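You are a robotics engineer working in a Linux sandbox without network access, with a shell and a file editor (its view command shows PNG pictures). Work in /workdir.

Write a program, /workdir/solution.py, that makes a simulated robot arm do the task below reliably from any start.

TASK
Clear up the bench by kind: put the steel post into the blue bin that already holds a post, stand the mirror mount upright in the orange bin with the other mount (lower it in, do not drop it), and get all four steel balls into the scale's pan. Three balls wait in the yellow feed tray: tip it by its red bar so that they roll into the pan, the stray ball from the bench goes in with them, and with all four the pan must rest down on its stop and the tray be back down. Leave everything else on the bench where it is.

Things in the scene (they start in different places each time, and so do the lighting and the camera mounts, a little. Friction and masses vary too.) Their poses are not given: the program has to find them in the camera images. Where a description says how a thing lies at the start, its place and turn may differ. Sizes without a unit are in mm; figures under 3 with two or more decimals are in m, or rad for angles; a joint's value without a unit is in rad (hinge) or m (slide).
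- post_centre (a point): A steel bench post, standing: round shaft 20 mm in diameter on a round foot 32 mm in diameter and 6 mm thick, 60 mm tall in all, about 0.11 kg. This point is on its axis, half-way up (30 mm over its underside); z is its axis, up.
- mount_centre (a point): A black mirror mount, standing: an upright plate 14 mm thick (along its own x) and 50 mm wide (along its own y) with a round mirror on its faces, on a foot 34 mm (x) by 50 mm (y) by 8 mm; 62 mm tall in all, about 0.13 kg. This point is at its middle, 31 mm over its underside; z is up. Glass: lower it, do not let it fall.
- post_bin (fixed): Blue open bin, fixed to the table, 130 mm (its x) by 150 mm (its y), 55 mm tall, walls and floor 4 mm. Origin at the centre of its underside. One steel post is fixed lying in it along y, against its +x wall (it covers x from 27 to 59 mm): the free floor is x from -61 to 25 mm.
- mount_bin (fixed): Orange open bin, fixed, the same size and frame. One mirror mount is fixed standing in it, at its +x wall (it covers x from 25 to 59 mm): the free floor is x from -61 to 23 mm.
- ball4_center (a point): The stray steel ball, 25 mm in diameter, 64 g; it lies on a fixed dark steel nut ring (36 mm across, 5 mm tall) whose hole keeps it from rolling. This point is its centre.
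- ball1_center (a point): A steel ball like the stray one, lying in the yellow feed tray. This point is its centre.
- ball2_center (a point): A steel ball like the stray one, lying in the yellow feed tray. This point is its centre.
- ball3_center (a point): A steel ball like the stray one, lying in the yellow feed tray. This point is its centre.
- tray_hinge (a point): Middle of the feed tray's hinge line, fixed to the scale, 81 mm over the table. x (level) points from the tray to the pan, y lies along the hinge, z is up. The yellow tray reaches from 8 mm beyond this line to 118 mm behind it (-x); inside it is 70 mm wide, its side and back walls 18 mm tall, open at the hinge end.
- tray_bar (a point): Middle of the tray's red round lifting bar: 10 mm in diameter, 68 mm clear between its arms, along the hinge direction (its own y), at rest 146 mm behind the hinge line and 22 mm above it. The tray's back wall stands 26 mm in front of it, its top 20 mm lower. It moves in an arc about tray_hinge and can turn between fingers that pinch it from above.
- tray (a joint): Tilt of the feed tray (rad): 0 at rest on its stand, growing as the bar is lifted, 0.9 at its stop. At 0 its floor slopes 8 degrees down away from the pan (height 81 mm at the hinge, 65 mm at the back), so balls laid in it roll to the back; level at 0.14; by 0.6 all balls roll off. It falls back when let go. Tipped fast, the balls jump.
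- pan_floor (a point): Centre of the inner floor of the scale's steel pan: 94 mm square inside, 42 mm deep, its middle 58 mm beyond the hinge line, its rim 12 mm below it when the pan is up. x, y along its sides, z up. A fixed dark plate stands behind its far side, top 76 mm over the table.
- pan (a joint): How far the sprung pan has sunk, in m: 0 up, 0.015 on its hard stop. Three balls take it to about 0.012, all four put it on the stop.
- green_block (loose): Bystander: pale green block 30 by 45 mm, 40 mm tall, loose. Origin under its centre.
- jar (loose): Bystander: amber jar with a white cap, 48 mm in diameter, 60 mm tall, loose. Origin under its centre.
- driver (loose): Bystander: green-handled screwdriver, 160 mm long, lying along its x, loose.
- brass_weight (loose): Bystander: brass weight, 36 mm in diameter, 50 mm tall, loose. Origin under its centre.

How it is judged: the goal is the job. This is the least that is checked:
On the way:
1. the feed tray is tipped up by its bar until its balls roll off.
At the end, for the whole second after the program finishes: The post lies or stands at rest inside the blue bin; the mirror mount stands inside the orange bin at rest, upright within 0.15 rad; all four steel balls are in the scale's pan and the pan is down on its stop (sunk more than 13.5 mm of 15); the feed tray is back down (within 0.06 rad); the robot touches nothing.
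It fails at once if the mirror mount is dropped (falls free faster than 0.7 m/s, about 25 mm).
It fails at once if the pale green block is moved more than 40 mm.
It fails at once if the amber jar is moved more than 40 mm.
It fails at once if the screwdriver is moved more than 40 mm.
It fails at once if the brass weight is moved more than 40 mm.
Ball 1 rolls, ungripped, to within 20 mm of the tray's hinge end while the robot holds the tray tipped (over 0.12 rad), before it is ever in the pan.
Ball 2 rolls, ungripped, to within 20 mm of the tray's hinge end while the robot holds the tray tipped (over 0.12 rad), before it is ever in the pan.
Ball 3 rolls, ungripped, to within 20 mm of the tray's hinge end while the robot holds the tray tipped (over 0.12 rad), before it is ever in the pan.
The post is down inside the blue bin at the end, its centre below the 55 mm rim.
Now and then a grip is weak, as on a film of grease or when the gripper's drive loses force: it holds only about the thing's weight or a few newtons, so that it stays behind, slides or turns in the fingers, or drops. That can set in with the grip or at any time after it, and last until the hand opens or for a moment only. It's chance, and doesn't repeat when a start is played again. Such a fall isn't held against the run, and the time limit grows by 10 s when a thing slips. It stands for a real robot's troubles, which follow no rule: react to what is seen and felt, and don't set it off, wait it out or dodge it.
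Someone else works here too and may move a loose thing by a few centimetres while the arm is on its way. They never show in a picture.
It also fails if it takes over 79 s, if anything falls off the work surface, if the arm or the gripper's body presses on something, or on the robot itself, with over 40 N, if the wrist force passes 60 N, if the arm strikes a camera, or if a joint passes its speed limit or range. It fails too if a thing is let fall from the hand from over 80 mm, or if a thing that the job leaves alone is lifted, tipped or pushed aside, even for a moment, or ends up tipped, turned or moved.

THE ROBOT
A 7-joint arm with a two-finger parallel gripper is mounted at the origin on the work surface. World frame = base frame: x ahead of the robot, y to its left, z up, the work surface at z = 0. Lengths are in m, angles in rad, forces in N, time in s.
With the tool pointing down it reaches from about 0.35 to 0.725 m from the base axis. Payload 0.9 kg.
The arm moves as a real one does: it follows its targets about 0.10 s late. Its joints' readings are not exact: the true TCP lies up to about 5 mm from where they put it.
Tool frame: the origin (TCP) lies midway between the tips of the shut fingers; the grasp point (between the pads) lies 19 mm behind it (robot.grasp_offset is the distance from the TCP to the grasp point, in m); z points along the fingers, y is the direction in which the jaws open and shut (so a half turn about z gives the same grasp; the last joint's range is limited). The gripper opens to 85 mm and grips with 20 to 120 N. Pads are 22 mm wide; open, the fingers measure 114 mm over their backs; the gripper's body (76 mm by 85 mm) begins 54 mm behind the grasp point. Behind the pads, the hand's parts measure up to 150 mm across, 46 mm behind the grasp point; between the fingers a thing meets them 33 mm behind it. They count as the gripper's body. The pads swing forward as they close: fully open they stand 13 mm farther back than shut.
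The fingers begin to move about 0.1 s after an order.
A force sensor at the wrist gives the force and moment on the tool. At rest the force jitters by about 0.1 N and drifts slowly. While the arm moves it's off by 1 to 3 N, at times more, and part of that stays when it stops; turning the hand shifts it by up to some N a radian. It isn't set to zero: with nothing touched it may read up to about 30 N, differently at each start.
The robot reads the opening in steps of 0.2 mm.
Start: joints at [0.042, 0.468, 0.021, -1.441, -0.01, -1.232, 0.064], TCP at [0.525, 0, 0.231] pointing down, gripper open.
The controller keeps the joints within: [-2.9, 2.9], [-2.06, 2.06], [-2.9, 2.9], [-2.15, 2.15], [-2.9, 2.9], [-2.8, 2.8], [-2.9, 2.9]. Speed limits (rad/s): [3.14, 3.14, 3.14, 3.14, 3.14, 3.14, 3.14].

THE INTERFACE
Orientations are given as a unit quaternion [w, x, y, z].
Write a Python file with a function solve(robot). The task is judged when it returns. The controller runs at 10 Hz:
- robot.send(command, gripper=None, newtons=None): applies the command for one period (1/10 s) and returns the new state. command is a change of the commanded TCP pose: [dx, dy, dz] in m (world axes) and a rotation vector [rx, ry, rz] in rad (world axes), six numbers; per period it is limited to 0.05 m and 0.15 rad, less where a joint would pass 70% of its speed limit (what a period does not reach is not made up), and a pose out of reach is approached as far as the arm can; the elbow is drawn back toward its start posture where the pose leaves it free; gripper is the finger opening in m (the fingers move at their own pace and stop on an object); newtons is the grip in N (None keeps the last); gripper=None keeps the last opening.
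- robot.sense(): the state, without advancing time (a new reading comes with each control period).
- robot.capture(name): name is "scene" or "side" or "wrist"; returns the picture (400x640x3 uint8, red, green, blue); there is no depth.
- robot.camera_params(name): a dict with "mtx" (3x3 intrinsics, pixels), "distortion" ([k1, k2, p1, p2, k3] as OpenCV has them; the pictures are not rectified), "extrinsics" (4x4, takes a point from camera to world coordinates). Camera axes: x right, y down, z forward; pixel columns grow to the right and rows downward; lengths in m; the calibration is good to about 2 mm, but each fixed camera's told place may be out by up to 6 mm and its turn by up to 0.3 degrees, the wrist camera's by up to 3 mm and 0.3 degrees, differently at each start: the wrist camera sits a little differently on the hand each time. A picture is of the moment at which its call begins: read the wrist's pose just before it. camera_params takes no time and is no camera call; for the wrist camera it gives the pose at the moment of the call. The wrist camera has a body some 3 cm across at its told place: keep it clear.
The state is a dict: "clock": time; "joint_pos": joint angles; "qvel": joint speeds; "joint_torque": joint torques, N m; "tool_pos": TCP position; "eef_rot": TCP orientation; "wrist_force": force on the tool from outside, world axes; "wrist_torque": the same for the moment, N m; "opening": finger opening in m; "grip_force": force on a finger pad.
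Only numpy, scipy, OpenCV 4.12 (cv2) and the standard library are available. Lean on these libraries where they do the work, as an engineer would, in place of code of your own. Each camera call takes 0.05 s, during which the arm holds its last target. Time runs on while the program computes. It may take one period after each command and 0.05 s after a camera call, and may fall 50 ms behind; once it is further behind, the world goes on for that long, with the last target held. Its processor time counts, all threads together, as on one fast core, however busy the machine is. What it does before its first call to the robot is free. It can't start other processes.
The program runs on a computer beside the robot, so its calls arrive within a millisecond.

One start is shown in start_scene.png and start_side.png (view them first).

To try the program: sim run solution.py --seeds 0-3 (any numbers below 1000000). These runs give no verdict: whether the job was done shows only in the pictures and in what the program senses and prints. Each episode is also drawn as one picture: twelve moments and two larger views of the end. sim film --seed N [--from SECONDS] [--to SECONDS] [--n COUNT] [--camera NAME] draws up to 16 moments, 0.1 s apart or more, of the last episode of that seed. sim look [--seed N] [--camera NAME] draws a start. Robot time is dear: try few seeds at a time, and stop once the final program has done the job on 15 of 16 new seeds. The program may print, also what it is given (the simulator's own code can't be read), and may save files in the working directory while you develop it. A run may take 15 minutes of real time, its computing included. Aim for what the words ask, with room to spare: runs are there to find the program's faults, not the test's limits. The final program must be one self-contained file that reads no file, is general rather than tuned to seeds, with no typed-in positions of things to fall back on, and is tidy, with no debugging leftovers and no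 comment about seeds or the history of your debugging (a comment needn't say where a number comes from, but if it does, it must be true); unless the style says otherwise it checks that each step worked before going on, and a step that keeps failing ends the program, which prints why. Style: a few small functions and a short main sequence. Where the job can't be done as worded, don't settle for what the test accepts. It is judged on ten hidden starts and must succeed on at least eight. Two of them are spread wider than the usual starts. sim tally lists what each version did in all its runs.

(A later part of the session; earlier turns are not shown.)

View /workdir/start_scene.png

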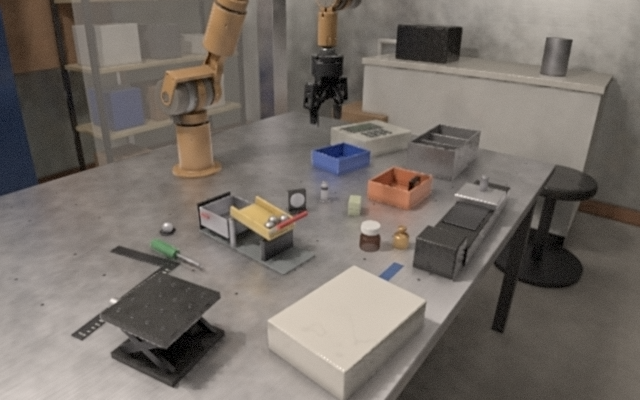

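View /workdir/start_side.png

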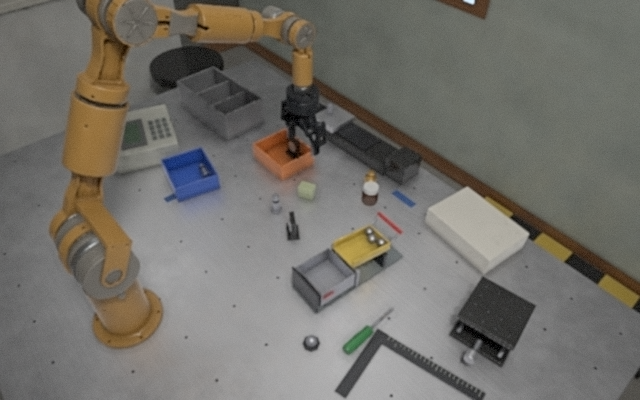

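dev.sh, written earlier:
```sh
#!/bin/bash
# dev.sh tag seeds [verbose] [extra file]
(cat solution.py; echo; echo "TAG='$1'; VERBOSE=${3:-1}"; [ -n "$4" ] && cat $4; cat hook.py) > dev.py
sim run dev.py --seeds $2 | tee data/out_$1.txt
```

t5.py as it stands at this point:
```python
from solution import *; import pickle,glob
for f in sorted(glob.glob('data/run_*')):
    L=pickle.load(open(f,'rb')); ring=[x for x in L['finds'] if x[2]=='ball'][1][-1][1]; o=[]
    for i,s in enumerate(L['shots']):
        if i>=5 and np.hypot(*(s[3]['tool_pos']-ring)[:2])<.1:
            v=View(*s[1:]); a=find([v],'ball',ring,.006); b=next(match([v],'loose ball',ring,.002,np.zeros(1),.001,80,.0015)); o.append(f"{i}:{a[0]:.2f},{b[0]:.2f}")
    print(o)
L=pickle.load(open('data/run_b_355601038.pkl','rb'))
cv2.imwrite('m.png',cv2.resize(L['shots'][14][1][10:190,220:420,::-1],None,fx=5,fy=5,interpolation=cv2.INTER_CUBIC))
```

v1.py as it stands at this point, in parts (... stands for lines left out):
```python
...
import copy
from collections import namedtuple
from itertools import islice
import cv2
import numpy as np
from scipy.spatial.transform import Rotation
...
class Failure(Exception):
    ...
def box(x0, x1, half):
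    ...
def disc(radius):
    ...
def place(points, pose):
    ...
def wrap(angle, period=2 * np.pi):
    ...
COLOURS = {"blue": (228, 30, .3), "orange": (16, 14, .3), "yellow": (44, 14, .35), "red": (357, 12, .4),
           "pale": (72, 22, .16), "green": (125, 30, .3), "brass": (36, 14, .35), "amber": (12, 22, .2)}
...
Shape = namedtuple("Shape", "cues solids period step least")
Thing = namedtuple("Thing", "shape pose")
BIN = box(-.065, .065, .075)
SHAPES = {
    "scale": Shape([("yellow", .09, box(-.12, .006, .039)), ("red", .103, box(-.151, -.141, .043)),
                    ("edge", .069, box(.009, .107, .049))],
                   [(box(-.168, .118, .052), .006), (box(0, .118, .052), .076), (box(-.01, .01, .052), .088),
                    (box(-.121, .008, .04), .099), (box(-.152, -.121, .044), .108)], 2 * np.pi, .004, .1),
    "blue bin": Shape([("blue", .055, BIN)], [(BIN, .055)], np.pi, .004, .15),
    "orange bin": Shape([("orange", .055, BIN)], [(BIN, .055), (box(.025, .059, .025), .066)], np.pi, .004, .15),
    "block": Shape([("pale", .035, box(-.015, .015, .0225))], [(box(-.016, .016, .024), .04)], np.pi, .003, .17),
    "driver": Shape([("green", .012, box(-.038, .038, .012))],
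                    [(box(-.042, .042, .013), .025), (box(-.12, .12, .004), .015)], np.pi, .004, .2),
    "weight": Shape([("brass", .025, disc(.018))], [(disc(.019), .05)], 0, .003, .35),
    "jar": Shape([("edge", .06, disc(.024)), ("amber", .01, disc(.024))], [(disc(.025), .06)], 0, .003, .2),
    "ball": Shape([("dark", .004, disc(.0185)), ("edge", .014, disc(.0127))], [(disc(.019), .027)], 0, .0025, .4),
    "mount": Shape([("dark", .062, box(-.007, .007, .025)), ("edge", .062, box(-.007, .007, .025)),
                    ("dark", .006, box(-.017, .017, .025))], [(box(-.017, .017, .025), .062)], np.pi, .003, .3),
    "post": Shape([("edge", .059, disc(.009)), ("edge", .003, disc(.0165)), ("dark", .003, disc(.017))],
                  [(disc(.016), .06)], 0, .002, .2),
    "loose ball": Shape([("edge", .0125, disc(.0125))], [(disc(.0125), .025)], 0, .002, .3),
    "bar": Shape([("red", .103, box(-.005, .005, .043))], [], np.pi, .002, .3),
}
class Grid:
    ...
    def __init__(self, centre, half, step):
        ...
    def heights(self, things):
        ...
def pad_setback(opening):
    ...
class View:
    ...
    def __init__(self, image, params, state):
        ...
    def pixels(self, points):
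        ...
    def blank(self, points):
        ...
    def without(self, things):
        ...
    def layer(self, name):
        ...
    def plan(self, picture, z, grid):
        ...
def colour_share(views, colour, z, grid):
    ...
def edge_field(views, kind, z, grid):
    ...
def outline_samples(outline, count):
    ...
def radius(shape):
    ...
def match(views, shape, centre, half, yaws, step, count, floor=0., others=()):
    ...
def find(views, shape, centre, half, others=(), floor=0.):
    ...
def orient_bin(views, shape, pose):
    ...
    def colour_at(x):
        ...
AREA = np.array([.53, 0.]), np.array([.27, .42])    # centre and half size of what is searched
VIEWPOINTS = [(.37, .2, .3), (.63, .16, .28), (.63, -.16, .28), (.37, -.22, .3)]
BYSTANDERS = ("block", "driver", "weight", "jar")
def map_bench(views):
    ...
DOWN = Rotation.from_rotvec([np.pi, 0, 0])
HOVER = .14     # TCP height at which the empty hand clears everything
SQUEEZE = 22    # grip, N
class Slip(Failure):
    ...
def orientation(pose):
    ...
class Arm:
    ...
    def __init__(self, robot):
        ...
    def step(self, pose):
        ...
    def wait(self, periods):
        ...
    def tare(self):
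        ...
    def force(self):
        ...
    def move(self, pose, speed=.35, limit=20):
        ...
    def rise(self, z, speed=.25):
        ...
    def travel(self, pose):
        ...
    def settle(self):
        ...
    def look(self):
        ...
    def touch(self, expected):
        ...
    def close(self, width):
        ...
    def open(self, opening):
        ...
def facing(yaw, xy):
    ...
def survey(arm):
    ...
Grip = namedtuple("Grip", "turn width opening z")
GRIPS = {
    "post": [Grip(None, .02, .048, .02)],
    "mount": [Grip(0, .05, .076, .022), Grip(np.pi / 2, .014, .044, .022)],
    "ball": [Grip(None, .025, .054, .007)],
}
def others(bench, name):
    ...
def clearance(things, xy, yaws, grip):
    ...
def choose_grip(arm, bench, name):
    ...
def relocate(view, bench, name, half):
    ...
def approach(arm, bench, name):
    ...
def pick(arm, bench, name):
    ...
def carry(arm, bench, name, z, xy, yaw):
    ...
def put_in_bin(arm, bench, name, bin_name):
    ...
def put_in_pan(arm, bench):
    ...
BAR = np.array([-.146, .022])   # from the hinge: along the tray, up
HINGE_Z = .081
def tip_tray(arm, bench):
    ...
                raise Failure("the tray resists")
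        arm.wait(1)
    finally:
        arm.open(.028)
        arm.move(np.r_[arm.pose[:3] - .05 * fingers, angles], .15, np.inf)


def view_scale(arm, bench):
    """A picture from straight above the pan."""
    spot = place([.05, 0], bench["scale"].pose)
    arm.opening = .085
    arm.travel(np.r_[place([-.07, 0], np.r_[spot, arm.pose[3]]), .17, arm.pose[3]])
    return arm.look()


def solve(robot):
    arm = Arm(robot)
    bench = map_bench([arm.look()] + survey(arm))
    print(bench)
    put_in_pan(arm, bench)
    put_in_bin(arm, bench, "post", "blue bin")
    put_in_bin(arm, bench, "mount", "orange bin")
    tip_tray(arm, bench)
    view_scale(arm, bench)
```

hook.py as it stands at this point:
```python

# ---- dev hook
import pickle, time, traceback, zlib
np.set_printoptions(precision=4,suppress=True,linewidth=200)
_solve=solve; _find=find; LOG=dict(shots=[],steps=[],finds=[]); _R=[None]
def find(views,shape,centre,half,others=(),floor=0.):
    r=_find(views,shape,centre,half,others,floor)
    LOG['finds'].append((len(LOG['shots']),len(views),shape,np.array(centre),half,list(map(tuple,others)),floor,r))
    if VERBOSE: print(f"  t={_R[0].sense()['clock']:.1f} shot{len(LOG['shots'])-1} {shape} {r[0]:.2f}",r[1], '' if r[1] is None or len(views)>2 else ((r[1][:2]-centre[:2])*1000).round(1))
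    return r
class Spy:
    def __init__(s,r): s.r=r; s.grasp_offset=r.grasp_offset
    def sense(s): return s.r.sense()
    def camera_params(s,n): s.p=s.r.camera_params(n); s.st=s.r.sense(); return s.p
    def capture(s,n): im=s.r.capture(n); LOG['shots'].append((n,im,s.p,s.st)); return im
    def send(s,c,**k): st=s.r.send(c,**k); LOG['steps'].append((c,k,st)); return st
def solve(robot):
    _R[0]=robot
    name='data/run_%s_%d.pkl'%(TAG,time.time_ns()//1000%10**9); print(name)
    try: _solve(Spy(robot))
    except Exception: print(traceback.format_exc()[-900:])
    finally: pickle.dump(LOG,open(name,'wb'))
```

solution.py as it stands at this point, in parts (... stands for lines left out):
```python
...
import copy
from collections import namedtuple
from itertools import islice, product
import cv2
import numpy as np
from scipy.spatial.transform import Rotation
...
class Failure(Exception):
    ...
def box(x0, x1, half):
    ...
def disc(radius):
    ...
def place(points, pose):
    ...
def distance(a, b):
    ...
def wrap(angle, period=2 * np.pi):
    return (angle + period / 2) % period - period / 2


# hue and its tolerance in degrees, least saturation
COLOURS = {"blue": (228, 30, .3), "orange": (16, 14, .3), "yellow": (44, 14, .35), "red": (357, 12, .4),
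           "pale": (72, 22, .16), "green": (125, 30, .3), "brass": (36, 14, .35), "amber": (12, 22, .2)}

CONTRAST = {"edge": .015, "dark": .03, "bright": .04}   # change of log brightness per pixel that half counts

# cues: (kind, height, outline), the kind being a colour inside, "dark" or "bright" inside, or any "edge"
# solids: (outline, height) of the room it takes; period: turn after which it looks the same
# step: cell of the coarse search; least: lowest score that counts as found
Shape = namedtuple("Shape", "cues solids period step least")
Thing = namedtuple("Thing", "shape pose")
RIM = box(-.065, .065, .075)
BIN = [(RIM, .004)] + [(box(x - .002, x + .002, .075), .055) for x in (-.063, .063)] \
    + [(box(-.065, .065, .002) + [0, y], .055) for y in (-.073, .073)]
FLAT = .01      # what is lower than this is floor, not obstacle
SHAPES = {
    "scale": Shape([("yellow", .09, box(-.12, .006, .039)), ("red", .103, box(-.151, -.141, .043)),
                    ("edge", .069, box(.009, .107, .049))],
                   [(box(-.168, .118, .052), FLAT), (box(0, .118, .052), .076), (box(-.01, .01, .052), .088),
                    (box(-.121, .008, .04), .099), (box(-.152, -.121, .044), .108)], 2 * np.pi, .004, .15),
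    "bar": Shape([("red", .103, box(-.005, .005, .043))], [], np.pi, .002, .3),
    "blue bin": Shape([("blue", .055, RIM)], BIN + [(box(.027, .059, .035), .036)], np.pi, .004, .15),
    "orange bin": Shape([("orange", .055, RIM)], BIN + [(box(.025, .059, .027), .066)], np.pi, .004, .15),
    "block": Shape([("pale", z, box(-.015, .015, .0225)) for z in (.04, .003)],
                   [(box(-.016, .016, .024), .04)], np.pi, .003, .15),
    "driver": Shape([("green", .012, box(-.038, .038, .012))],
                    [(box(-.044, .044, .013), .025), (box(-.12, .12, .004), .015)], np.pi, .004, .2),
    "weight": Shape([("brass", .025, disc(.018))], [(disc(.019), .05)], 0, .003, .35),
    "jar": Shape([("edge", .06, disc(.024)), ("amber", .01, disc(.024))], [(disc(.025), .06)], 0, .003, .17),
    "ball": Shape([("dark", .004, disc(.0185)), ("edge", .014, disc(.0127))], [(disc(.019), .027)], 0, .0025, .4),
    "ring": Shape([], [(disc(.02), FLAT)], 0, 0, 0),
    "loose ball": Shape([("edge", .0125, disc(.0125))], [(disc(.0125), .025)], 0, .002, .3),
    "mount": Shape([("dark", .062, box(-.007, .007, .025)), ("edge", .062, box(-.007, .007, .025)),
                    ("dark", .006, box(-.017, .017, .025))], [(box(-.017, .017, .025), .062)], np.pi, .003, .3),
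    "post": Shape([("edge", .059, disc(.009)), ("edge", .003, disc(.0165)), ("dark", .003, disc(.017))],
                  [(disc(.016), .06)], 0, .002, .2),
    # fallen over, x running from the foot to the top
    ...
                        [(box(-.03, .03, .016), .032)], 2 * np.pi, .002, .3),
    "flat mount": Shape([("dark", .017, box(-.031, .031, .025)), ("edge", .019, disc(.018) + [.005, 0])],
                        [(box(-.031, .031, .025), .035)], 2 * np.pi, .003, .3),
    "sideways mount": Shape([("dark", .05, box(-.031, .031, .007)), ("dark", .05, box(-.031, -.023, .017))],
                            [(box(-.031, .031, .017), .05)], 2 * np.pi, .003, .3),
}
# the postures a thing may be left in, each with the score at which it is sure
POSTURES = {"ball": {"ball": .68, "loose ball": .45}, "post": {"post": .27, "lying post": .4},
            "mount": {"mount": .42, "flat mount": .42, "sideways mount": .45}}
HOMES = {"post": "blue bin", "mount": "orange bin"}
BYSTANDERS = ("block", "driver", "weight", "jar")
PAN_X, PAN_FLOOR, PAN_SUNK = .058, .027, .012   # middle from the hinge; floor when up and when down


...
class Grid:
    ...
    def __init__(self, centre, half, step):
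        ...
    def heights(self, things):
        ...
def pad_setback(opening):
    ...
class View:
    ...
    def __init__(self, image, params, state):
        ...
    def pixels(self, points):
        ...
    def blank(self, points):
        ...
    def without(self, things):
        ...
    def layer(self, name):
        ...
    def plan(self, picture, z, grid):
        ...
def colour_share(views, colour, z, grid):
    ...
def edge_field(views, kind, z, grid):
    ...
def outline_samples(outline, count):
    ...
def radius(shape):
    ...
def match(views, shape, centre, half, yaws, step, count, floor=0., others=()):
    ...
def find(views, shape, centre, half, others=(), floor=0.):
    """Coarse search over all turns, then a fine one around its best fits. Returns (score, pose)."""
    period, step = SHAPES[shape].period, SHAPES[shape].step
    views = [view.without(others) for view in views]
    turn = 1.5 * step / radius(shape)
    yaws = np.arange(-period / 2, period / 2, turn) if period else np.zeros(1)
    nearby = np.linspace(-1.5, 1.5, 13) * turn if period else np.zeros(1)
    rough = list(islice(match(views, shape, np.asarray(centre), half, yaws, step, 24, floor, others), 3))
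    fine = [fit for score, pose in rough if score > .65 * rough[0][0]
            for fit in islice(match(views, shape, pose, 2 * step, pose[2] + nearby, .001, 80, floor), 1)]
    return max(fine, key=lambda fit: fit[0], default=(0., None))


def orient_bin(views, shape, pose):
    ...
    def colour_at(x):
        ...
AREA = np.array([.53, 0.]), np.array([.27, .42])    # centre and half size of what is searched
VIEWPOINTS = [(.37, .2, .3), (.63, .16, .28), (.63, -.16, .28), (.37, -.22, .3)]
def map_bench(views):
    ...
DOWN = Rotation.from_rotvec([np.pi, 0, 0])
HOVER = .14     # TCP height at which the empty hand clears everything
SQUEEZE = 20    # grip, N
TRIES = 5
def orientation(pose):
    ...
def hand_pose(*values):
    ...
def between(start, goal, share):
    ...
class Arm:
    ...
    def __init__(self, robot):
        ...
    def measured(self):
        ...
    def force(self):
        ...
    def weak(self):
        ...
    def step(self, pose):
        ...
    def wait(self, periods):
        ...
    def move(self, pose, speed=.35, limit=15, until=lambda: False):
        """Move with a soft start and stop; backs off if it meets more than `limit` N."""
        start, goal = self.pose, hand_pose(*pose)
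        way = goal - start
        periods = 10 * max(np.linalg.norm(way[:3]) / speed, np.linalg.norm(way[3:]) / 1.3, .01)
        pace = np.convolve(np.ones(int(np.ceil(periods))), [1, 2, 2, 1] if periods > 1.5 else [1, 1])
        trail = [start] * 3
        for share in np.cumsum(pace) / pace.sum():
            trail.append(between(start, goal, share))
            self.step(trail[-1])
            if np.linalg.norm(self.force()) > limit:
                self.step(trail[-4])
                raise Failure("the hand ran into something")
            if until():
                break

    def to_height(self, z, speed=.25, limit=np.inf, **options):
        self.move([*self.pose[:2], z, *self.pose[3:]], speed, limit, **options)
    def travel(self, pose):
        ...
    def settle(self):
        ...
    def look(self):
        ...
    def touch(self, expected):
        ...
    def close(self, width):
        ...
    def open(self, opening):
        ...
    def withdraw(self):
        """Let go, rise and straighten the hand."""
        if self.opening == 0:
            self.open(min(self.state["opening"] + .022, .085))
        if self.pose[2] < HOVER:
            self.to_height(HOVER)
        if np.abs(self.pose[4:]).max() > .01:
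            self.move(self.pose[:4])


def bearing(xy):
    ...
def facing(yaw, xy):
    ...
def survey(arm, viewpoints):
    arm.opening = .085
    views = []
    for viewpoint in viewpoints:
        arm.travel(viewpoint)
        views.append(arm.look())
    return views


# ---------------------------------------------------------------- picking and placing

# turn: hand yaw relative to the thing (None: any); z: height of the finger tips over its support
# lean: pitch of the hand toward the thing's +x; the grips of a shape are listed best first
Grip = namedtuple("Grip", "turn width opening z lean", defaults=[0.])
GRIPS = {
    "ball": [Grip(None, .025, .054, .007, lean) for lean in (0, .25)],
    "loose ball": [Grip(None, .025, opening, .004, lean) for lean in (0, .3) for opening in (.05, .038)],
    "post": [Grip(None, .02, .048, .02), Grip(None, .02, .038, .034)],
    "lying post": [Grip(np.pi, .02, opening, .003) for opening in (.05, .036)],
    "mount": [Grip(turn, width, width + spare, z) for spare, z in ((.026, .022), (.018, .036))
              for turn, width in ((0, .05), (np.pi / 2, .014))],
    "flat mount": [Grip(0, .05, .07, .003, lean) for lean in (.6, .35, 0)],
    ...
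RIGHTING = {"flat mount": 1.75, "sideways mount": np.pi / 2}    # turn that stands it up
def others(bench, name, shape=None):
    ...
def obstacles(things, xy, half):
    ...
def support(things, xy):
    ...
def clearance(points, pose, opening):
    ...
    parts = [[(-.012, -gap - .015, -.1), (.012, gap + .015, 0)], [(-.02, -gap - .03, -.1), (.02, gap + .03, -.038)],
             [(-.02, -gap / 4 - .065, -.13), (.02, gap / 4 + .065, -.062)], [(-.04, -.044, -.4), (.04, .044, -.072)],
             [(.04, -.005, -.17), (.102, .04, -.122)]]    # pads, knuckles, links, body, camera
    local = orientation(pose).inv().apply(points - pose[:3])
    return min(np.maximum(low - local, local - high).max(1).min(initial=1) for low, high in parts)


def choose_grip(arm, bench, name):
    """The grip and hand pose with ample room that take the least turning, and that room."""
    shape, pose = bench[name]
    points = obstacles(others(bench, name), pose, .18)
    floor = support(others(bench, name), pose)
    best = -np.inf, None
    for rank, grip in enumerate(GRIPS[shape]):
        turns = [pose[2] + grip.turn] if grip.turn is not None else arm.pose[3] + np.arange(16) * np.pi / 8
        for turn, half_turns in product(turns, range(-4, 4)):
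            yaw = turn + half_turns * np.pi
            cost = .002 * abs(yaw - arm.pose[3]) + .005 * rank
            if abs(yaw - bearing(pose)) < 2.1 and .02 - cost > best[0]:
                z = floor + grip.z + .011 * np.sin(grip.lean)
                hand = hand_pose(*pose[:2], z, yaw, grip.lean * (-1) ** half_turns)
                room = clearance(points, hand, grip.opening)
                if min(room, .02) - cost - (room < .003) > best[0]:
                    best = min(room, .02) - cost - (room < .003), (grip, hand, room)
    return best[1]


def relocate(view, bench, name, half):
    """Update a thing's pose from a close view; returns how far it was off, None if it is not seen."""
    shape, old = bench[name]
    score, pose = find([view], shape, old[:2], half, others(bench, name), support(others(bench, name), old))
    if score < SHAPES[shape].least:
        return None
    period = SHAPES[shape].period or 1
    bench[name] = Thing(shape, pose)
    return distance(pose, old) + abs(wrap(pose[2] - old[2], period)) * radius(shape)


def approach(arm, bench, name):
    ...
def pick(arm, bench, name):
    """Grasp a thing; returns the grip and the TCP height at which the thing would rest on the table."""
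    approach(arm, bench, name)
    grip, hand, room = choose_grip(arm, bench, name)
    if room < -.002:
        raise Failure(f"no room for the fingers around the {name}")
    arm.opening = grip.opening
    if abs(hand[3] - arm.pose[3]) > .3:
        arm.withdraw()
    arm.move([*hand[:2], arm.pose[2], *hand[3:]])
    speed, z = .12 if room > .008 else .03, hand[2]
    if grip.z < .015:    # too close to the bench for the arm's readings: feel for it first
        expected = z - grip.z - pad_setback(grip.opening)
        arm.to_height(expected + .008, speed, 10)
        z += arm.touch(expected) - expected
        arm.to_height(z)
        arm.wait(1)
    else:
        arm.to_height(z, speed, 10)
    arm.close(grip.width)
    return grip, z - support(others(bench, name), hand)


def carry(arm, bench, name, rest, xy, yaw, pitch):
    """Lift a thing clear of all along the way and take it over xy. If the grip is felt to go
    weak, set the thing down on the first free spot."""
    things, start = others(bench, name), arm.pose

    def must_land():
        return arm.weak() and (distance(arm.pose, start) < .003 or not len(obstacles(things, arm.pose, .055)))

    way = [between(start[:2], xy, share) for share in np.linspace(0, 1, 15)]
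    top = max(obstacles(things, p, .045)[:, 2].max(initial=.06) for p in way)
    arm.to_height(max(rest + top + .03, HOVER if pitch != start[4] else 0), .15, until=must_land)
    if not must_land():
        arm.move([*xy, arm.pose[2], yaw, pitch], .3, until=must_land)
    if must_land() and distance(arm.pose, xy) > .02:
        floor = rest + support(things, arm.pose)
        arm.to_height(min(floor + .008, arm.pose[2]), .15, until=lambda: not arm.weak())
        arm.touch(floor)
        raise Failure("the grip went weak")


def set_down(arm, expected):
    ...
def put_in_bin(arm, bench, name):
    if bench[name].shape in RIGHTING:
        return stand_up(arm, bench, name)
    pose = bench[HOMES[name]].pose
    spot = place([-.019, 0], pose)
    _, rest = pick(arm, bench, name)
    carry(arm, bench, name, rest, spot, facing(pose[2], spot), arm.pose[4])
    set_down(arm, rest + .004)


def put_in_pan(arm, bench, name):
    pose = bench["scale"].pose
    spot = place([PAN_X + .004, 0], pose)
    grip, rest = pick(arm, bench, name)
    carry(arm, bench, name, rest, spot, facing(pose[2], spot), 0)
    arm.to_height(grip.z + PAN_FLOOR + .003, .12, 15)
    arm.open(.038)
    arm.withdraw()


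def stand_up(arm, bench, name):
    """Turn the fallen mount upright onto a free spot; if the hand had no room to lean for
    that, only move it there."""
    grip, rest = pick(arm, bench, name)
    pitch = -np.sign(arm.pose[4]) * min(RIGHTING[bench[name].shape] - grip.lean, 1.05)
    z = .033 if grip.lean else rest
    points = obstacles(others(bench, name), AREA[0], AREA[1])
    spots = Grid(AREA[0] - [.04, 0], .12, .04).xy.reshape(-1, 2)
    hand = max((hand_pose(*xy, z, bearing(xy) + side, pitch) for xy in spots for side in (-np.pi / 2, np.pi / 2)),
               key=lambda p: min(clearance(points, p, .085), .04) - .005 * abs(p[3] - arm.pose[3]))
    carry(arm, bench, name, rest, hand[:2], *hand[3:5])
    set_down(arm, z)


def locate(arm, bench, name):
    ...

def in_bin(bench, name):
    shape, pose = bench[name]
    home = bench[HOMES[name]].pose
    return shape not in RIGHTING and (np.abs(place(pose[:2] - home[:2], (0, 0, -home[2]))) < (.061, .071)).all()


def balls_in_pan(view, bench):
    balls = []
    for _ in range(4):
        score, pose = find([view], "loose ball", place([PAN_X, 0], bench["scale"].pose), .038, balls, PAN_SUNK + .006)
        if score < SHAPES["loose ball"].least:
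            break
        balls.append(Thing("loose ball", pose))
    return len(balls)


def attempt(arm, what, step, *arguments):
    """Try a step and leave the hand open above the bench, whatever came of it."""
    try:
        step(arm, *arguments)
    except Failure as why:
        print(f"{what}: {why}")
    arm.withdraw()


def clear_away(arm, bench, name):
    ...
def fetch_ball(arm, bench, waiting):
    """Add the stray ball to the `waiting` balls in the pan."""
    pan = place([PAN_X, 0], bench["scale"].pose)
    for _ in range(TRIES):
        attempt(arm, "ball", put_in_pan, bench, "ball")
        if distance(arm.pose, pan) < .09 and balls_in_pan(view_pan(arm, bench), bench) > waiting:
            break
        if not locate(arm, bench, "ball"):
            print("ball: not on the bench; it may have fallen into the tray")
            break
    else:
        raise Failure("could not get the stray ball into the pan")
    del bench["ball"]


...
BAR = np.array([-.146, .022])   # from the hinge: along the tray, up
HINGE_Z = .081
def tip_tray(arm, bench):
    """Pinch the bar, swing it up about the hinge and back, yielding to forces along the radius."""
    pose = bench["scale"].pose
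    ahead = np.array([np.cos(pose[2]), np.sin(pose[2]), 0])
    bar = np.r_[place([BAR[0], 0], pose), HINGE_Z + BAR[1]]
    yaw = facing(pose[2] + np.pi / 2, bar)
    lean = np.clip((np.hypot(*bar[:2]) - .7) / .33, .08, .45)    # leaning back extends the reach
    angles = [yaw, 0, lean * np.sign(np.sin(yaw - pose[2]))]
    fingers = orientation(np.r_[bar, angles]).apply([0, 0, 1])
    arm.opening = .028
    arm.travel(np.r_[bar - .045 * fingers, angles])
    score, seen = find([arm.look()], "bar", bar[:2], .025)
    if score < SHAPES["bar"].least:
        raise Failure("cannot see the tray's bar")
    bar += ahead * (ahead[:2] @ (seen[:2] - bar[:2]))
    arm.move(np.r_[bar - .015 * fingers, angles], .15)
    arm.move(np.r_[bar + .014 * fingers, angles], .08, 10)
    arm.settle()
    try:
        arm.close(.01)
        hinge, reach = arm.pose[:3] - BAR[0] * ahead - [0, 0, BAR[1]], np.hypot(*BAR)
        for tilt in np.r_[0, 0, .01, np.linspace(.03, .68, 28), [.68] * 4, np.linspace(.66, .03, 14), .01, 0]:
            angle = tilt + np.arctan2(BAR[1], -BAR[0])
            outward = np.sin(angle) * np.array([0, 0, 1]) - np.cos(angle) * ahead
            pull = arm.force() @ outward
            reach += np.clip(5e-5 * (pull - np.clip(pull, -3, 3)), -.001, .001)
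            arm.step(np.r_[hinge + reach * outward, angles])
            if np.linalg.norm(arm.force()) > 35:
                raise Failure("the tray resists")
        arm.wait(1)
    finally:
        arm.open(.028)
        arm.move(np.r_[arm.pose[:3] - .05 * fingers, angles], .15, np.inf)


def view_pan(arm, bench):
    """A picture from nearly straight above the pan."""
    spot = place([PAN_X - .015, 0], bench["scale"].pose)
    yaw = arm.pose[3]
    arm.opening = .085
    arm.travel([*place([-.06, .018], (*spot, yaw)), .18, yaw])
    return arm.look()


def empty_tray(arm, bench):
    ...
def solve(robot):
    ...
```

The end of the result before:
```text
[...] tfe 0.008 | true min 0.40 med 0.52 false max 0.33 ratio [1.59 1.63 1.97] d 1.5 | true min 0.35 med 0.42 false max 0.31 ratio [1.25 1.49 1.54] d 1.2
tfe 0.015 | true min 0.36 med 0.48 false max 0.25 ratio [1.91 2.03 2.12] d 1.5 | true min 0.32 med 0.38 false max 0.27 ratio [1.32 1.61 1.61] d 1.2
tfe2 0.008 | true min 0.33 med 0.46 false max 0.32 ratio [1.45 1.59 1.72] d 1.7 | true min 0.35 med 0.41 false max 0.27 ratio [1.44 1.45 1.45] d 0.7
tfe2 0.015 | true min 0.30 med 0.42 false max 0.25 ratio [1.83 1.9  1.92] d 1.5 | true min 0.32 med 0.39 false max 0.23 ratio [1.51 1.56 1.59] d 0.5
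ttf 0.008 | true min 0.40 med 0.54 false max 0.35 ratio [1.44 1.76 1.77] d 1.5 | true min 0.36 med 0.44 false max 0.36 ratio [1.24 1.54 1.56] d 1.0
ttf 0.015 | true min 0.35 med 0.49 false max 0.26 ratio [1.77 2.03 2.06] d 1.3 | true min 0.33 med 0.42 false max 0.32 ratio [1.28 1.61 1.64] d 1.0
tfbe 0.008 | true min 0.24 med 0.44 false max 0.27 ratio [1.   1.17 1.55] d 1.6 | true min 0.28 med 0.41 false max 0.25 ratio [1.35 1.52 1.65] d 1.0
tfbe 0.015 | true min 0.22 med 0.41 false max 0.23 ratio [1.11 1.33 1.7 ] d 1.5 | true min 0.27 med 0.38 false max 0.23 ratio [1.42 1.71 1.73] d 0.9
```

```bash
cd /workdir; python3 - <<'E'
s=open('solution.py').read()
s=s.replace('''[("edge", .059, disc(.009)), ("edge", .003, disc(.0165)), ("dark", .003, disc(.017))],
                  [(disc(.016), .06)], 0, .002, .2)''','''[("edge", .059, disc(.009)), ("edge", .04, disc(.0105)), ("edge", .003, disc(.0165))],
                  [(disc(.016), .06)], 0, .002, .22)''').replace('"post": .27,','"post": .28,')
open('solution.py','w').write(s)
E
cat > t7.py <<'E'
from solution import *; import solution as S_, pickle,glob,sys
cases=[]
for f in sorted(glob.glob('data/run_*')):
    L=pickle.load(open(f,'rb')); sc=L['finds'][0][7][1]
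    bars=[x[0] for x in L['finds'] if x[2]=='bar']
    idx={x[0]-1 for x in L['finds'] if x[2] in('loose ball','ball in pan') and x[6]>.01}|({14} if '355601038' in f else set())
    for i in sorted(idx): cases.append((View(*L['shots'][i][1:]),sc,4 if bars and i>=bars[0] else 1))
cases.sort(key=lambda c:c[2])
e=("edge",.0125,disc(.0125))
opts={'e':[e],'eb4':[e,("bright",.02,disc(.004))],'eb6':[e,("bright",.02,disc(.006))],'b3':[("bright",.022,disc(.003))],'b35':[("bright",.022,disc(.003)),("bright",.022,disc(.005))],'b246':[("bright",.022,disc(r)) for r in(.002,.004,.006)]}
for k,c in opts.items():
  for con in (.02,.04):
    S_.CONTRAST['bright']=con
    SHAPES['x']=Shape(c,[(disc(.017),.025)],0,.002,.3); out=[]
    for v,sc,n in cases:
        balls=[];r=[]
        for _ in range(n+1):
            s,p=next(match([v],'x',place([PAN_X,0],sc),.04,np.zeros(1),.001,24,.015,balls)); balls.append(Thing('x',p)); r.append(s)
        out.append(f'{r[-2]:.2f}/{r[-1]:.2f}')
    print(k,con,*out)
E
python3 t7.py
```

```text
e 0.02 0.61/0.48 0.58/0.44 0.76/0.46 0.84/0.39 0.54/0.49 0.61/0.61 0.49/0.49 0.58/0.54
e 0.04 0.61/0.48 0.58/0.44 0.76/0.46 0.84/0.39 0.54/0.49 0.61/0.61 0.49/0.49 0.58/0.54
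eb4 0.02 0.56/0.27 0.51/0.34 0.75/0.27 0.76/0.30 0.56/0.44 0.62/0.54 0.59/0.51 0.61/0.58
eb4 0.04 0.51/0.21 0.45/0.21 0.69/0.20 0.69/0.21 0.49/0.40 0.56/0.48 0.56/0.43 0.56/0.54
eb6 0.02 0.65/0.32 0.59/0.36 0.78/0.29 0.83/0.28 0.54/0.47 0.65/0.64 0.57/0.48 0.67/0.62
eb6 0.04 0.57/0.23 0.51/0.26 0.70/0.21 0.75/0.21 0.48/0.42 0.58/0.57 0.52/0.40 0.60/0.57
b3 0.02 0.97/0.52 0.97/0.52 0.96/0.53 0.97/0.41 0.68/0.65 0.84/0.71 0.88/0.61 0.75/0.71
b3 0.04 0.91/0.33 0.91/0.34 0.88/0.35 0.92/0.29 0.55/0.52 0.64/0.57 0.73/0.52 0.60/0.54
b35 0.02 0.95/0.36 0.94/0.34 0.94/0.46 0.90/0.33 0.68/0.68 0.74/0.72 0.69/0.68 0.81/0.79
b35 0.04 0.86/0.23 0.86/0.24 0.83/0.28 0.81/0.20 0.55/0.47 0.55/0.55 0.50/0.49 0.68/0.60
b246 0.02 0.91/0.35 0.91/0.34 0.92/0.44 0.87/0.31 0.59/0.56 0.72/0.66 0.65/0.60 0.72/0.66
b246 0.04 0.81/0.21 0.81/0.24 0.79/0.26 0.77/0.19 0.43/0.40 0.56/0.48 0.44/0.44 0.56/0.54
```

```bash
cd /workdir; python3 - <<'E'
import pickle,numpy as np
for f in ('data/run_d_979929019.pkl','data/run_d_979989646.pkl'):
  for c,k,s in pickle.load(open(f,'rb'))['steps']:
    if np.abs(s['qvel']).max()>1.5: print(round(s['clock'],1),s['tool_pos'].round(3),s['qvel'].round(1),s['joint_pos'].round(2))
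s=open('solution.py').read()
def rep(a,b):
    global s
    assert s.count(a)>=1,a
    s=s.replace(a,b)
rep('''    "mount": Shape(''','''    "ball in pan": Shape([("edge", .0125, disc(.0125)), ("bright", .02, disc(.004))], [(disc(.013), .025)], 0, .002, .33),
    "mount": Shape(''')
rep("floor, others), 3))","floor, others), 4))")
rep('''                raise Failure("the hand ran into something")
''','''                raise Failure("the hand ran into something")
            if min(np.linalg.norm(self.state["tool_pos"] - p[:3]) for p in trail[-3:]) > .03:
                self.wait(3)
                self.pose += wrap(self.measured() - self.pose)
                raise Failure("the arm cannot follow")
''')
rep('''Grip(None, .02, .038, .034)],''','''Grip(None, .02, .038, .034), Grip(None, .02, .038, .034, .25)],''')
rep('''              for turn, width in ((0, .05), (np.pi / 2, .014))],''','''              for turn, width in ((0, .05), (np.pi / 2, .014))]
             + [Grip(turn, .014, .036, .034, .25) for turn in (-np.pi / 2, np.pi / 2)],''')
a=s.index("def choose_grip"); b=s.index("def relocate")
s=s[:a]+'''def reachable(pose):
    """Within the last joint's range and, for a leaning hand, with the wrist within the elbow's."""
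    wrist = pose[:3] - orientation(pose).apply([0, 0, WRIST]) - [0, 0, SHOULDER]
    return abs(pose[3] - bearing(pose)) < 2.2 and (abs(pose[4]) < .01 or .37 < np.linalg.norm(wrist) < .75)


def best_pose(arm, points, options, ample=.02):
    """Of the options (cost, hand pose, opening, ...), a reachable one with room and little turning.
    Returns that room and the option."""
    best = -np.inf, -np.inf, None
    for option in options:
        cost, pose, opening = option[:3]
        cost += .002 * abs(pose[3] - arm.pose[3])
        if ample - cost > best[0] and reachable(pose):
            room = clearance(points, pose, opening)
            value = min(room, ample) + 10 * min(room - .008, 0) - cost
            if value > best[0]:
                best = value, room, option
    if best[1] < -.004:
        raise Failure("no room for the hand")
    return best[1:]


def choose_grip(arm, bench, name):
    """The grip, its hand pose, and the room around the hand there."""
    shape, pose = bench[name]
    floor = support(others(bench, name), pose)
    options = []
    for rank, grip in enumerate(GRIPS[shape]):
        turns = [pose[2] + grip.turn] if grip.turn is not None else arm.pose[3] + np.arange(16) * np.pi / 8
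        for turn, flips in product(turns, range(-4, 4)):
            z = floor + grip.z + .011 * np.sin(grip.lean)
            hand = hand_pose(*pose[:2], z, turn + flips * np.pi, grip.lean * (-1) ** flips)
            options.append((.005 * rank, hand, grip.opening, grip))
    room, (_, hand, _, grip) = best_pose(arm, obstacles(others(bench, name), pose, .18), options)
    return grip, hand, room


'''+s[b:]
rep('''    if room < -.002:
        raise Failure(f"no room for the fingers around the {name}")
''','')
rep("TRIES = 5","SHOULDER, WRIST = .255, .302    # height of the shoulder; from the wrist's middle to the TCP\nTRIES = 5")
rep('''    _, rest = pick(arm, bench, name)
    carry(arm, bench, name, rest, spot, facing(pose[2], spot), arm.pose[4])
''','''    grip, rest = pick(arm, bench, name)
    options = [(.01 * (k % 2), hand_pose(*spot, rest + .004, pose[2] + k * np.pi / 2, arm.pose[4]), grip.width + LET_GO)
               for k in range(-4, 5)]
    _, (_, hand, _) = best_pose(arm, obstacles(others(bench, name), spot, .15), options)
    carry(arm, bench, name, rest, hand)
''')
rep('self.state["opening"] + .022','self.state["opening"] + LET_GO')
rep("TRIES = 5","LET_GO = .02    # how far the fingers part to let go\nTRIES = 5")
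rep("carry(arm, bench, name, rest, spot, facing(pose[2], spot), 0)","carry(arm, bench, name, rest, hand_pose(*spot, 0, facing(pose[2], spot)))")
rep("PAN_X + .004","PAN_X + .016")
rep('''def carry(arm, bench, name, rest, xy, yaw, pitch):
    """Lift a thing clear of all along the way and take it over xy. If the grip is felt to go
    weak, set the thing down on the first free spot."""
    things, start = others(bench, name), arm.pose
''','''def carry(arm, bench, name, rest, goal):
    """Lift a thing clear of all along the way and take it over the goal pose. If the grip is
    felt to go weak, set the thing down on the first free spot."""
    things, start, xy = others(bench, name), arm.pose, goal[:2]
''')
rep("HOVER if pitch != start[4]","HOVER if goal[4] != start[4]"); rep("arm.pose[2], yaw, pitch], .3","arm.pose[2], *goal[3:]], .3")
a=s.index("    points = obstacles(others(bench, name), AREA[0], AREA[1])"); b=s.index("    set_down(arm, z)")
s=s[:a]+'''    options = [(.02 * distance(xy, arm.pose), hand_pose(*xy, z, bearing(xy) + side, pitch), .085)
               for xy in Grid(AREA[0] - [.02, 0], .12, .04).xy.reshape(-1, 2) for side in (-np.pi / 2, np.pi / 2)]
    _, (_, hand, _) = best_pose(arm, obstacles(others(bench, name), *AREA), options, .04)
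    carry(arm, bench, name, rest, hand)
'''+s[b:]
a=s.index("def balls_in_pan"); b=s.index("def attempt")
s=s[:a]+'''def balls_in_pan(view, bench):
    """Their number, leaving out the pan's very middle, where the spring shows and looks like one."""
    middle = place([PAN_X, 0], bench["scale"].pose)
    fits = match([view], "ball in pan", middle, .042, np.zeros(1), .001, 24, (PAN_FLOOR + PAN_SUNK) / 2)
    return sum(score > SHAPES["ball in pan"].least and distance(pose, middle) > .008 for score, pose in islice(fits, 6))


'''+s[b:]
rep("distance(arm.pose, pan) < .09 and balls_in_pan(view_pan(arm, bench), bench)","distance(arm.pose, pan) < .07 and balls_in_pan(arm.look(), bench)")
rep("(np.hypot(*bar[:2]) - .7) / .33, .08, .45","(np.hypot(*bar[:2]) - .69) / WRIST, .08, .45")
a=s.index("def view_pan")
s=s[:a]+'''def view_scale(arm, bench):
    """A picture of pan and tray from nearly straight above the pan."""
    spot = place([PAN_X - .025, 0], bench["scale"].pose)
    yaw = facing(bench["scale"].pose[2] + np.pi / 2, spot)
    arm.opening = .085
    arm.travel([*place([-.06, .018], (*spot, yaw)), .19, yaw])
    return arm.look()


def tray_is_bare(view, pose):
    """No ball-sized patch of the tray's floor lacks its colour."""
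    grid = Grid(place([-.06, 0], pose), .06, .002)
    x, y = place(grid.xy - pose[:2], (0, 0, -pose[2])).transpose(2, 0, 1)
    yellow = cv2.blur(colour_share([view], "yellow", .08, grid), (8, 8))
    return yellow[(x > -.11) & (x < -.015) & (np.abs(y) < .025)].min() > .25


def empty_tray(arm, bench):
    """Tip the tray until it is seen empty and down again; returns the number of balls in the pan."""
    pose = bench["scale"].pose
    for _ in range(TRIES):
        attempt(arm, "tray", tip_tray, bench)
        view = view_scale(arm, bench)
        if find([view], "bar", place([BAR[0], 0], pose), .012)[0] < SHAPES["bar"].least:
            print("tray: its bar is not seen at rest")
        elif (count := balls_in_pan(view, bench)) >= 4 or tray_is_bare(view, pose):
            return count
    raise Failure("could not empty the tray and put it back down")


def fetch_escaped_ball(arm, bench):
    """The tray is empty but the pan seems a ball short: search the bench for it."""
    score, pose = find(survey(arm, VIEWPOINTS), "loose ball", *AREA, bench.values())
    if score < POSTURES["ball"]["loose ball"]:
        raise Failure("fewer than four balls are seen in the pan, and none on the bench")
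    bench["ball"] = Thing("loose ball", pose)
    fetch_ball(arm, bench, 3)


def solve(robot):
    arm = Arm(robot)
    try:
        bench = map_bench([arm.look()] + survey(arm, VIEWPOINTS))
        fetch_ball(arm, bench, 0)
        clear_away(arm, bench, "post")
        clear_away(arm, bench, "mount")
        if empty_tray(arm, bench) < 4 and arm.state["clock"] < LAST_SEARCH:
            fetch_escaped_ball(arm, bench)
    except Failure as why:
        print("stopped:", why)
'''
rep("TRIES = 5","TRIES = 5\nLAST_SEARCH = 66    # s; a search of the bench begun later would overrun the time allowed")
open('solution.py','w').write(s)
h=open('hook.py').read()
h=h.replace("class Spy:","""_bip=balls_in_pan; _tb=tray_is_bare
def balls_in_pan(view,bench):
    n=_bip(view,bench); middle = place([PAN_X, 0], bench["scale"].pose)
    print('  pan',n,[(round(s,2),round(distance(p,middle)*1e3)) for s,p in islice(match([view], "ball in pan", middle, .042, np.zeros(1), .001, 24, .0195),6)],'bare',_tb(view,bench['scale'].pose)); return n
class Spy:""")
open('hook.py','w').write(h)
E
cat > exp2.py <<'E'
_carry=carry; DONE=set()
def carry(arm,bench,name,rest,goal):
    if name in DONE or name not in WHICH: return _carry(arm,bench,name,rest,goal)
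    DONE.add(name)
    pts=obstacles(others(bench,name),*AREA)
    opts=[(0,hand_pose(*xy,.035,bearing(xy)+s,-.9),.085) for xy in Grid(AREA[0]-[.02,0],.12,.04).xy.reshape(-1,2) for s in(-np.pi/2,np.pi/2)]
    hand=best_pose(arm,pts,opts,.06)[1][1]
    _carry(arm,bench,name,rest,hand); arm.to_height(.05,.15); arm.touch(.03)
    raise Failure('TEST topple')
WHICH=('post','mount')
E
time ./dev.sh e 9 | grep -v "shot4" & 
sleep 3; (cat solution.py; echo; echo "TAG='f'; VERBOSE=1"; cat exp2.py hook.py) > dev2.py; sim run dev2.py --seeds 3,5 > data/out_f.txt; wait; grep -v shot4 data/out_f.txt
```

```text
52.6 [ 0.741 -0.198  0.147] [ 0.1  0.7  0.3  1.7 -0.5 -1.6  0.1] [-0.29  1.02  0.2  -0.63 -0.14 -1.36  1.34]
52.8 [ 0.743 -0.198  0.148] [ 0.2  0.9  0.5  2.1 -0.6 -1.7 -0.1] [-0.28  1.11  0.24 -0.44 -0.2  -1.53  1.35]
52.9 [ 0.745 -0.199  0.145] [ 0.   0.5  1.6  1.2 -1.8 -1.  -0. ] [-0.26  1.19  0.32 -0.26 -0.3  -1.67  1.34]
53.0 [ 0.741 -0.185  0.139] [-0.1 -0.7 -0.9 -1.7  0.8  0.9  0.2] [-0.27  1.17  0.37 -0.32 -0.33 -1.65  1.35]
53.1 [ 0.725 -0.184  0.145] [-0.1 -1.  -0.5 -2.   0.6  1.   0.1] [-0.28  1.08  0.3  -0.52 -0.26 -1.55  1.37]
53.2 [ 0.701 -0.177  0.153] [-0.  -1.  -0.4 -1.9  0.5  0.9  0.1] [-0.29  0.98  0.25 -0.72 -0.21 -1.45  1.38]
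53.4 [ 0.673 -0.169  0.16 ] [-0.  -0.9 -0.3 -1.6  0.4  0.7  0. ] [-0.29  0.88  0.22 -0.89 -0.17 -1.37  1.39]
51.4 [ 0.737 -0.14   0.147] [-0.   0.7  0.4  1.6 -0.3 -1.7  0. ] [-0.2   0.98  0.17 -0.72 -0.15 -1.33  1.61]
51.5 [ 0.739 -0.141  0.147] [ 0.   0.8  0.4  1.6 -0.4 -1.4 -0. ] [-0.2   1.06  0.21 -0.54 -0.18 -1.49  1.61]
51.8 [ 0.718 -0.13   0.143] [ 0.1 -0.8 -0.3 -1.5  0.3  0.7  0.1] [-0.2   1.04  0.2  -0.62 -0.17 -1.5   1.62]
51.9 [ 0.696 -0.12   0.151] [ 0.1 -0.9 -0.3 -1.6  0.3  0.7  0.1] [-0.19  0.95  0.17 -0.77 -0.14 -1.43  1.63]
seed 9: ran (62.57 s, 0.97 s of it while the program computed)
  peaks (forces smoothed over 0.04 s; joint_speed as a share of its limit): {'wrist_N': 16.29, 'joint_speed': 0.47}; upsets: ['post was moved 22 mm at 14.2 s']
  printed:
    data/run_e_325375838.pkl
      t=8.4 shot5 ball 0.88 [0.4585 0.091  0.    ] [1. 1.]
      t=9.5 shot6 ball 0.64 [0.4585 0.0905 0.    ] [ 0.  -0.5]
      pan 1 [(0.47, 17), (0.21, 40), (0.13, 45), (0.13, 40), (0.13, 50), (0.13, 11)] bare False
      t=18.9 shot8 post 0.41 [ 0.457 -0.129  0.   ] [-20. -13.]
      t=19.3 shot9 post 0.35 [ 0.457 -0.13   0.   ] [ 0. -1.]
      t=20.3 shot10 post 0.39 [ 0.457 -0.13   0.   ] [0. 0.]
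      t=28.1 shot11 post 0.42 [0.4971 0.249  0.    ] [ 0. -1.]
      t=28.1 shot11 lying post 0.36 [ 0.4851  0.214  -1.4872] [-12. -36.]
      t=30.3 shot12 driver 0.73 [ 0.37   -0.384   0.0478] [0. 1.]
      t=30.3 shot12 mount 0.60 [ 0.326  -0.275  -1.1615] [-2.  2.]
      t=42.9 shot13 mount 0.42 [ 0.3082  0.2971 -1.3475] [ 1. -1.]
      t=42.9 shot13 flat mount 0.33 [ 0.3162  0.2831 -1.3337] [  9. -15.]
      t=42.9 shot13 sideways mount 0.36 [0.3322 0.3151 1.7268] [25. 17.]
      t=45.5 shot14 bar 0.66 [ 0.6208 -0.313  -0.1501] [-4.  1.]
      t=55.0 shot15 bar 0.83 [ 0.6188 -0.313  -0.1501] [-6.  1.]
      pan 3 [(0.63, 40), (0.61, 8), (0.6, 35), (0.55, 45), (0.26, 50), (0.23, 25)] bare True
      t=61.2 shot19 loose ball 0.34 [0.564 0.036 0.   ] 
    stopped: fewer than four balls are seen in the pan, and none on the bench
seed 9 drawn, picture: /workdir/pics/film_23_9.png
1 run
seed 3: ran (55.65 s, 1.0 s of it while the program computed)
  peaks (forces smoothed over 0.04 s; joint_speed as a share of its limit): {'wrist_N': 14.28, 'joint_speed': 0.52}; upsets: ['post was moved 25 mm at 0.6 s']
  printed:
    data/run_f_327382199.pkl
      t=8.1 shot5 mount 0.83 [0.506  0.049  0.2898] [0. 0.]
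      t=8.1 shot5 ball 0.90 [ 0.49   -0.0735  0.    ] [ 0. -1.]
      t=9.2 shot6 ball 0.67 [ 0.49  -0.073  0.   ] [0.  0.5]
      pan 1 [(0.55, 14), (0.27, 52), (0.21, 37), (0.19, 14), (0.15, 49), (0.14, 41)] bare False
      t=18.7 shot8 mount 0.32 [0.503 0.048 0.327] [-3. -1.]
      t=18.7 shot8 post 0.43 [0.519 0.166 0.   ] [-1.  0.]
      t=19.6 shot9 post 0.44 [0.519 0.165 0.   ] [ 0. -1.]
    post: TEST topple
      t=28.5 shot10 post 0.32 [0.625 0.025 0.   ] [ -5. -15.]
      t=28.5 shot10 lying post 0.42 [0.621  0.05   1.6672] [-9. 10.]
      t=28.9 shot11 weight 0.71 [ 0.71  -0.026  0.   ] [-0. -1.]
      t=28.9 shot11 mount 0.75 [0.508  0.048  0.2898] [5. 0.]
      t=28.9 shot11 post 0.23 [0.622 0.024 0.   ] [-3. -1.]
      t=29.9 shot12 post 0.27 [0.619 0.037 0.   ] [-3. 13.]
      t=30.9 shot13 post 0.29 [0.623 0.025 0.   ] [  4. -12.]
      t=31.9 shot14 post 0.24 [0.619 0.037 0.   ] [-4. 12.]
      t=32.9 shot15 post 0.26 [0.621 0.025 0.   ] [  2. -12.]
      t=33.9 shot16 post 0.25 [0.619 0.035 0.   ] [-2. 10.]
    post: lost sight of the post
      t=34.7 shot17 post 0.25 [0.624 0.064 0.   ] [ 3. 39.]
      t=34.7 shot17 lying post 0.41 [0.621  0.054  1.7775] [ 0. 29.]
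      t=35.3 shot18 weight 0.84 [ 0.71  -0.026  0.   ] [0. 0.]
      t=35.3 shot18 mount 0.68 [0.508  0.048  0.2898] [0. 0.]
      t=35.3 shot18 lying post 0.44 [0.621  0.047  1.6672] [ 0. -7.]
      t=36.3 shot19 lying post 0.34 [0.62   0.053  1.8437] [-1.  6.]
      t=37.6 shot20 lying post 0.46 [0.627  0.069  1.6011] [ 7. 16.]
      t=38.3 shot21 lying post 0.49 [0.62   0.054  1.6672] [ -7. -15.]
      t=38.8 shot22 lying post 0.46 [0.621  0.047  1.6452] [ 1. -7.]
      t=39.8 shot23 lying post 0.32 [0.62   0.046  1.6672] [-1. -1.]
    post: the fingers closed to 31 mm
      t=44.2 shot24 post 0.32 [0.615 0.024 0.   ] [ -5. -22.]
      t=44.2 shot24 lying post 0.37 [0.613 0.051 1.579] [-7.  5.]
      t=44.6 shot25 weight 0.66 [ 0.71  -0.025  0.   ] [0. 1.]
      t=44.6 shot25 mount 0.75 [0.508  0.047  0.2898] [ 0. -1.]
      t=44.6 shot25 post 0.26 [0.617 0.064 0.   ] [ 2. 40.]
      t=45.2 shot26 post 0.37 [0.614 0.027 0.   ] [ -3. -37.]
      t=45.7 shot27 post 0.29 [0.617 0.064 0.   ] [ 3. 37.]
      t=46.3 shot28 post 0.39 [0.614 0.027 0.   ] [ -3. -37.]
      t=46.8 shot29 post 0.28 [0.612 0.024 0.   ] [-2. -3.]
      t=47.8 shot30 post 0.20 [0.612 0.026 0.   ] [0. 2.]
    post: lost sight of the post
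      t=48.6 shot31 post 0.25 [0.617 0.064 0.   ] [ 5. 40.]
      t=48.6 shot31 lying post 0.44 [0.619 0.069 1.579] [ 7. 45.]
      t=49.2 shot32 mount 0.73 [0.508  0.048  0.2898] [0. 1.]
      t=49.2 shot32 lying post 0.42 [0.613  0.05   1.6452] [ -6. -19.]
      t=49.6 shot33 lying post 0.37 [0.613  0.055  1.5349] [0. 5.]
      t=50.7 shot34 lying post 0.42 [0.619  0.069  1.5349] [ 6. 14.]
      t=51.8 shot35 lying post 0.44 [0.61   0.054  1.6452] [ -9. -15.]
      t=52.3 shot36 lying post 0.47 [0.613  0.048  1.5569] [ 3. -6.]
      t=53.3 shot37 lying post 0.38 [0.619  0.07   1.6011] [ 6. 22.]
    post: lost sight of the post
      t=54.3 shot38 post 0.32 [0.612 0.025 0.   ] [ -1. -23.]
      t=54.3 shot38 lying post 0.46 [0.611  0.048  1.5128] [-2.  0.]
    stopped: could not get the post into its bin
seed 5: ran (83.25 s, 1.05 s of it while the program computed)
  peaks (forces smoothed over 0.04 s; joint_speed as a share of its limit): {'wrist_N': 32.79, 'joint_speed': 0.67}
  printed:
    data/run_f_326807903.pkl
      t=8.8 shot5 mount 0.56 [0.533  0.022  1.4806] [-5. -4.]
      t=8.8 shot5 ball 0.93 [ 0.517 -0.061  0.   ] [-4. -2.]
      t=9.8 shot6 ball 0.82 [ 0.517 -0.062  0.   ] [ 0. -1.]
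      pan 1 [(0.5, 18), (0.23, 42), (0.18, 37), (0.16, 52), (0.16, 43), (0.15, 12)] bare False
      t=19.2 shot8 mount 0.41 [ 0.536   0.026  -1.6452] [3. 4.]
      t=19.2 shot8 post 0.44 [0.447 0.052 0.   ] [0. 1.]
      t=20.1 shot9 post 0.52 [0.448 0.052 0.   ] [1. 0.]
    post: felt nothing to stand on
      t=25.3 shot10 post 0.45 [0.446 0.051 0.   ] [-2. -1.]
      t=25.3 shot10 lying post 0.32 [ 0.455   0.039  -1.5092] [  7. -13.]
      t=25.8 shot11 mount 0.47 [0.536  0.026  1.5178] [0. 0.]
      t=25.8 shot11 post 0.40 [0.446 0.052 0.   ] [0. 1.]
      t=26.7 shot12 post 0.54 [0.446 0.05  0.   ] [ 0. -2.]
      t=34.5 shot13 post 0.41 [0.633  0.2741 0.    ] [ 1. -2.]
      t=34.5 shot13 lying post 0.47 [ 0.643   0.3121 -0.0313] [11. 36.]
      t=36.3 shot14 mount 0.63 [0.533  0.023  1.4806] [-3. -3.]
      t=37.1 shot15 mount 0.52 [ 0.533  0.024 -1.608] [0. 1.]
    mount: TEST topple
      t=45.6 shot16 mount 0.53 [ 0.39   -0.016  -1.5708] [  0. -16.]
      t=45.6 shot16 flat mount 0.70 [0.389  0.026  1.6042] [-1. 26.]
      t=45.6 shot16 sideways mount 0.48 [ 0.378  -0.012   3.1587] [-12. -12.]
      t=46.0 shot17 flat mount 0.70 [0.389 0.026 1.576] [0. 0.]
      t=60.4 shot18 mount 0.68 [ 0.392  -0.028  -1.6452] [ 2. 12.]
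      t=60.4 shot18 flat mount 0.33 [ 0.397  -0.044  -1.4184] [ 7. -4.]
      t=60.4 shot18 sideways mount 0.40 [ 0.386  -0.01    3.0633] [-4. 30.]
      t=60.9 shot19 mount 0.60 [ 0.392  -0.028   1.4806] [0. 0.]
      t=61.7 shot20 mount 0.52 [ 0.392  -0.027   1.4806] [0. 1.]
      t=70.5 shot21 mount 0.44 [ 0.4303  0.2704 -0.1568] [ 1. -1.]
      t=70.5 shot21 flat mount 0.32 [ 0.4303  0.2654 -0.7122] [ 1. -6.]
      t=70.5 shot21 sideways mount 0.42 [0.4493 0.2744 1.345 ] [20.  3.]
      t=72.5 shot22 bar 0.80 [ 0.701  -0.1783 -0.0289] [-4. -1.]
      t=82.0 shot23 bar 0.80 [ 0.697  -0.1753 -0.0115] [-8.  2.]
      pan 4 [(0.55, 38), (0.52, 39), (0.52, 12), (0.51, 36), (0.25, 47), (0.25, 12)] bare True
seed 3 drawn, picture: /workdir/pics/film_25_3.png
seed 5 drawn, picture: /workdir/pics/film_25_5.png
2 run

real	2m16.678s
user	0m0.066s
sys	0m0.029s
```

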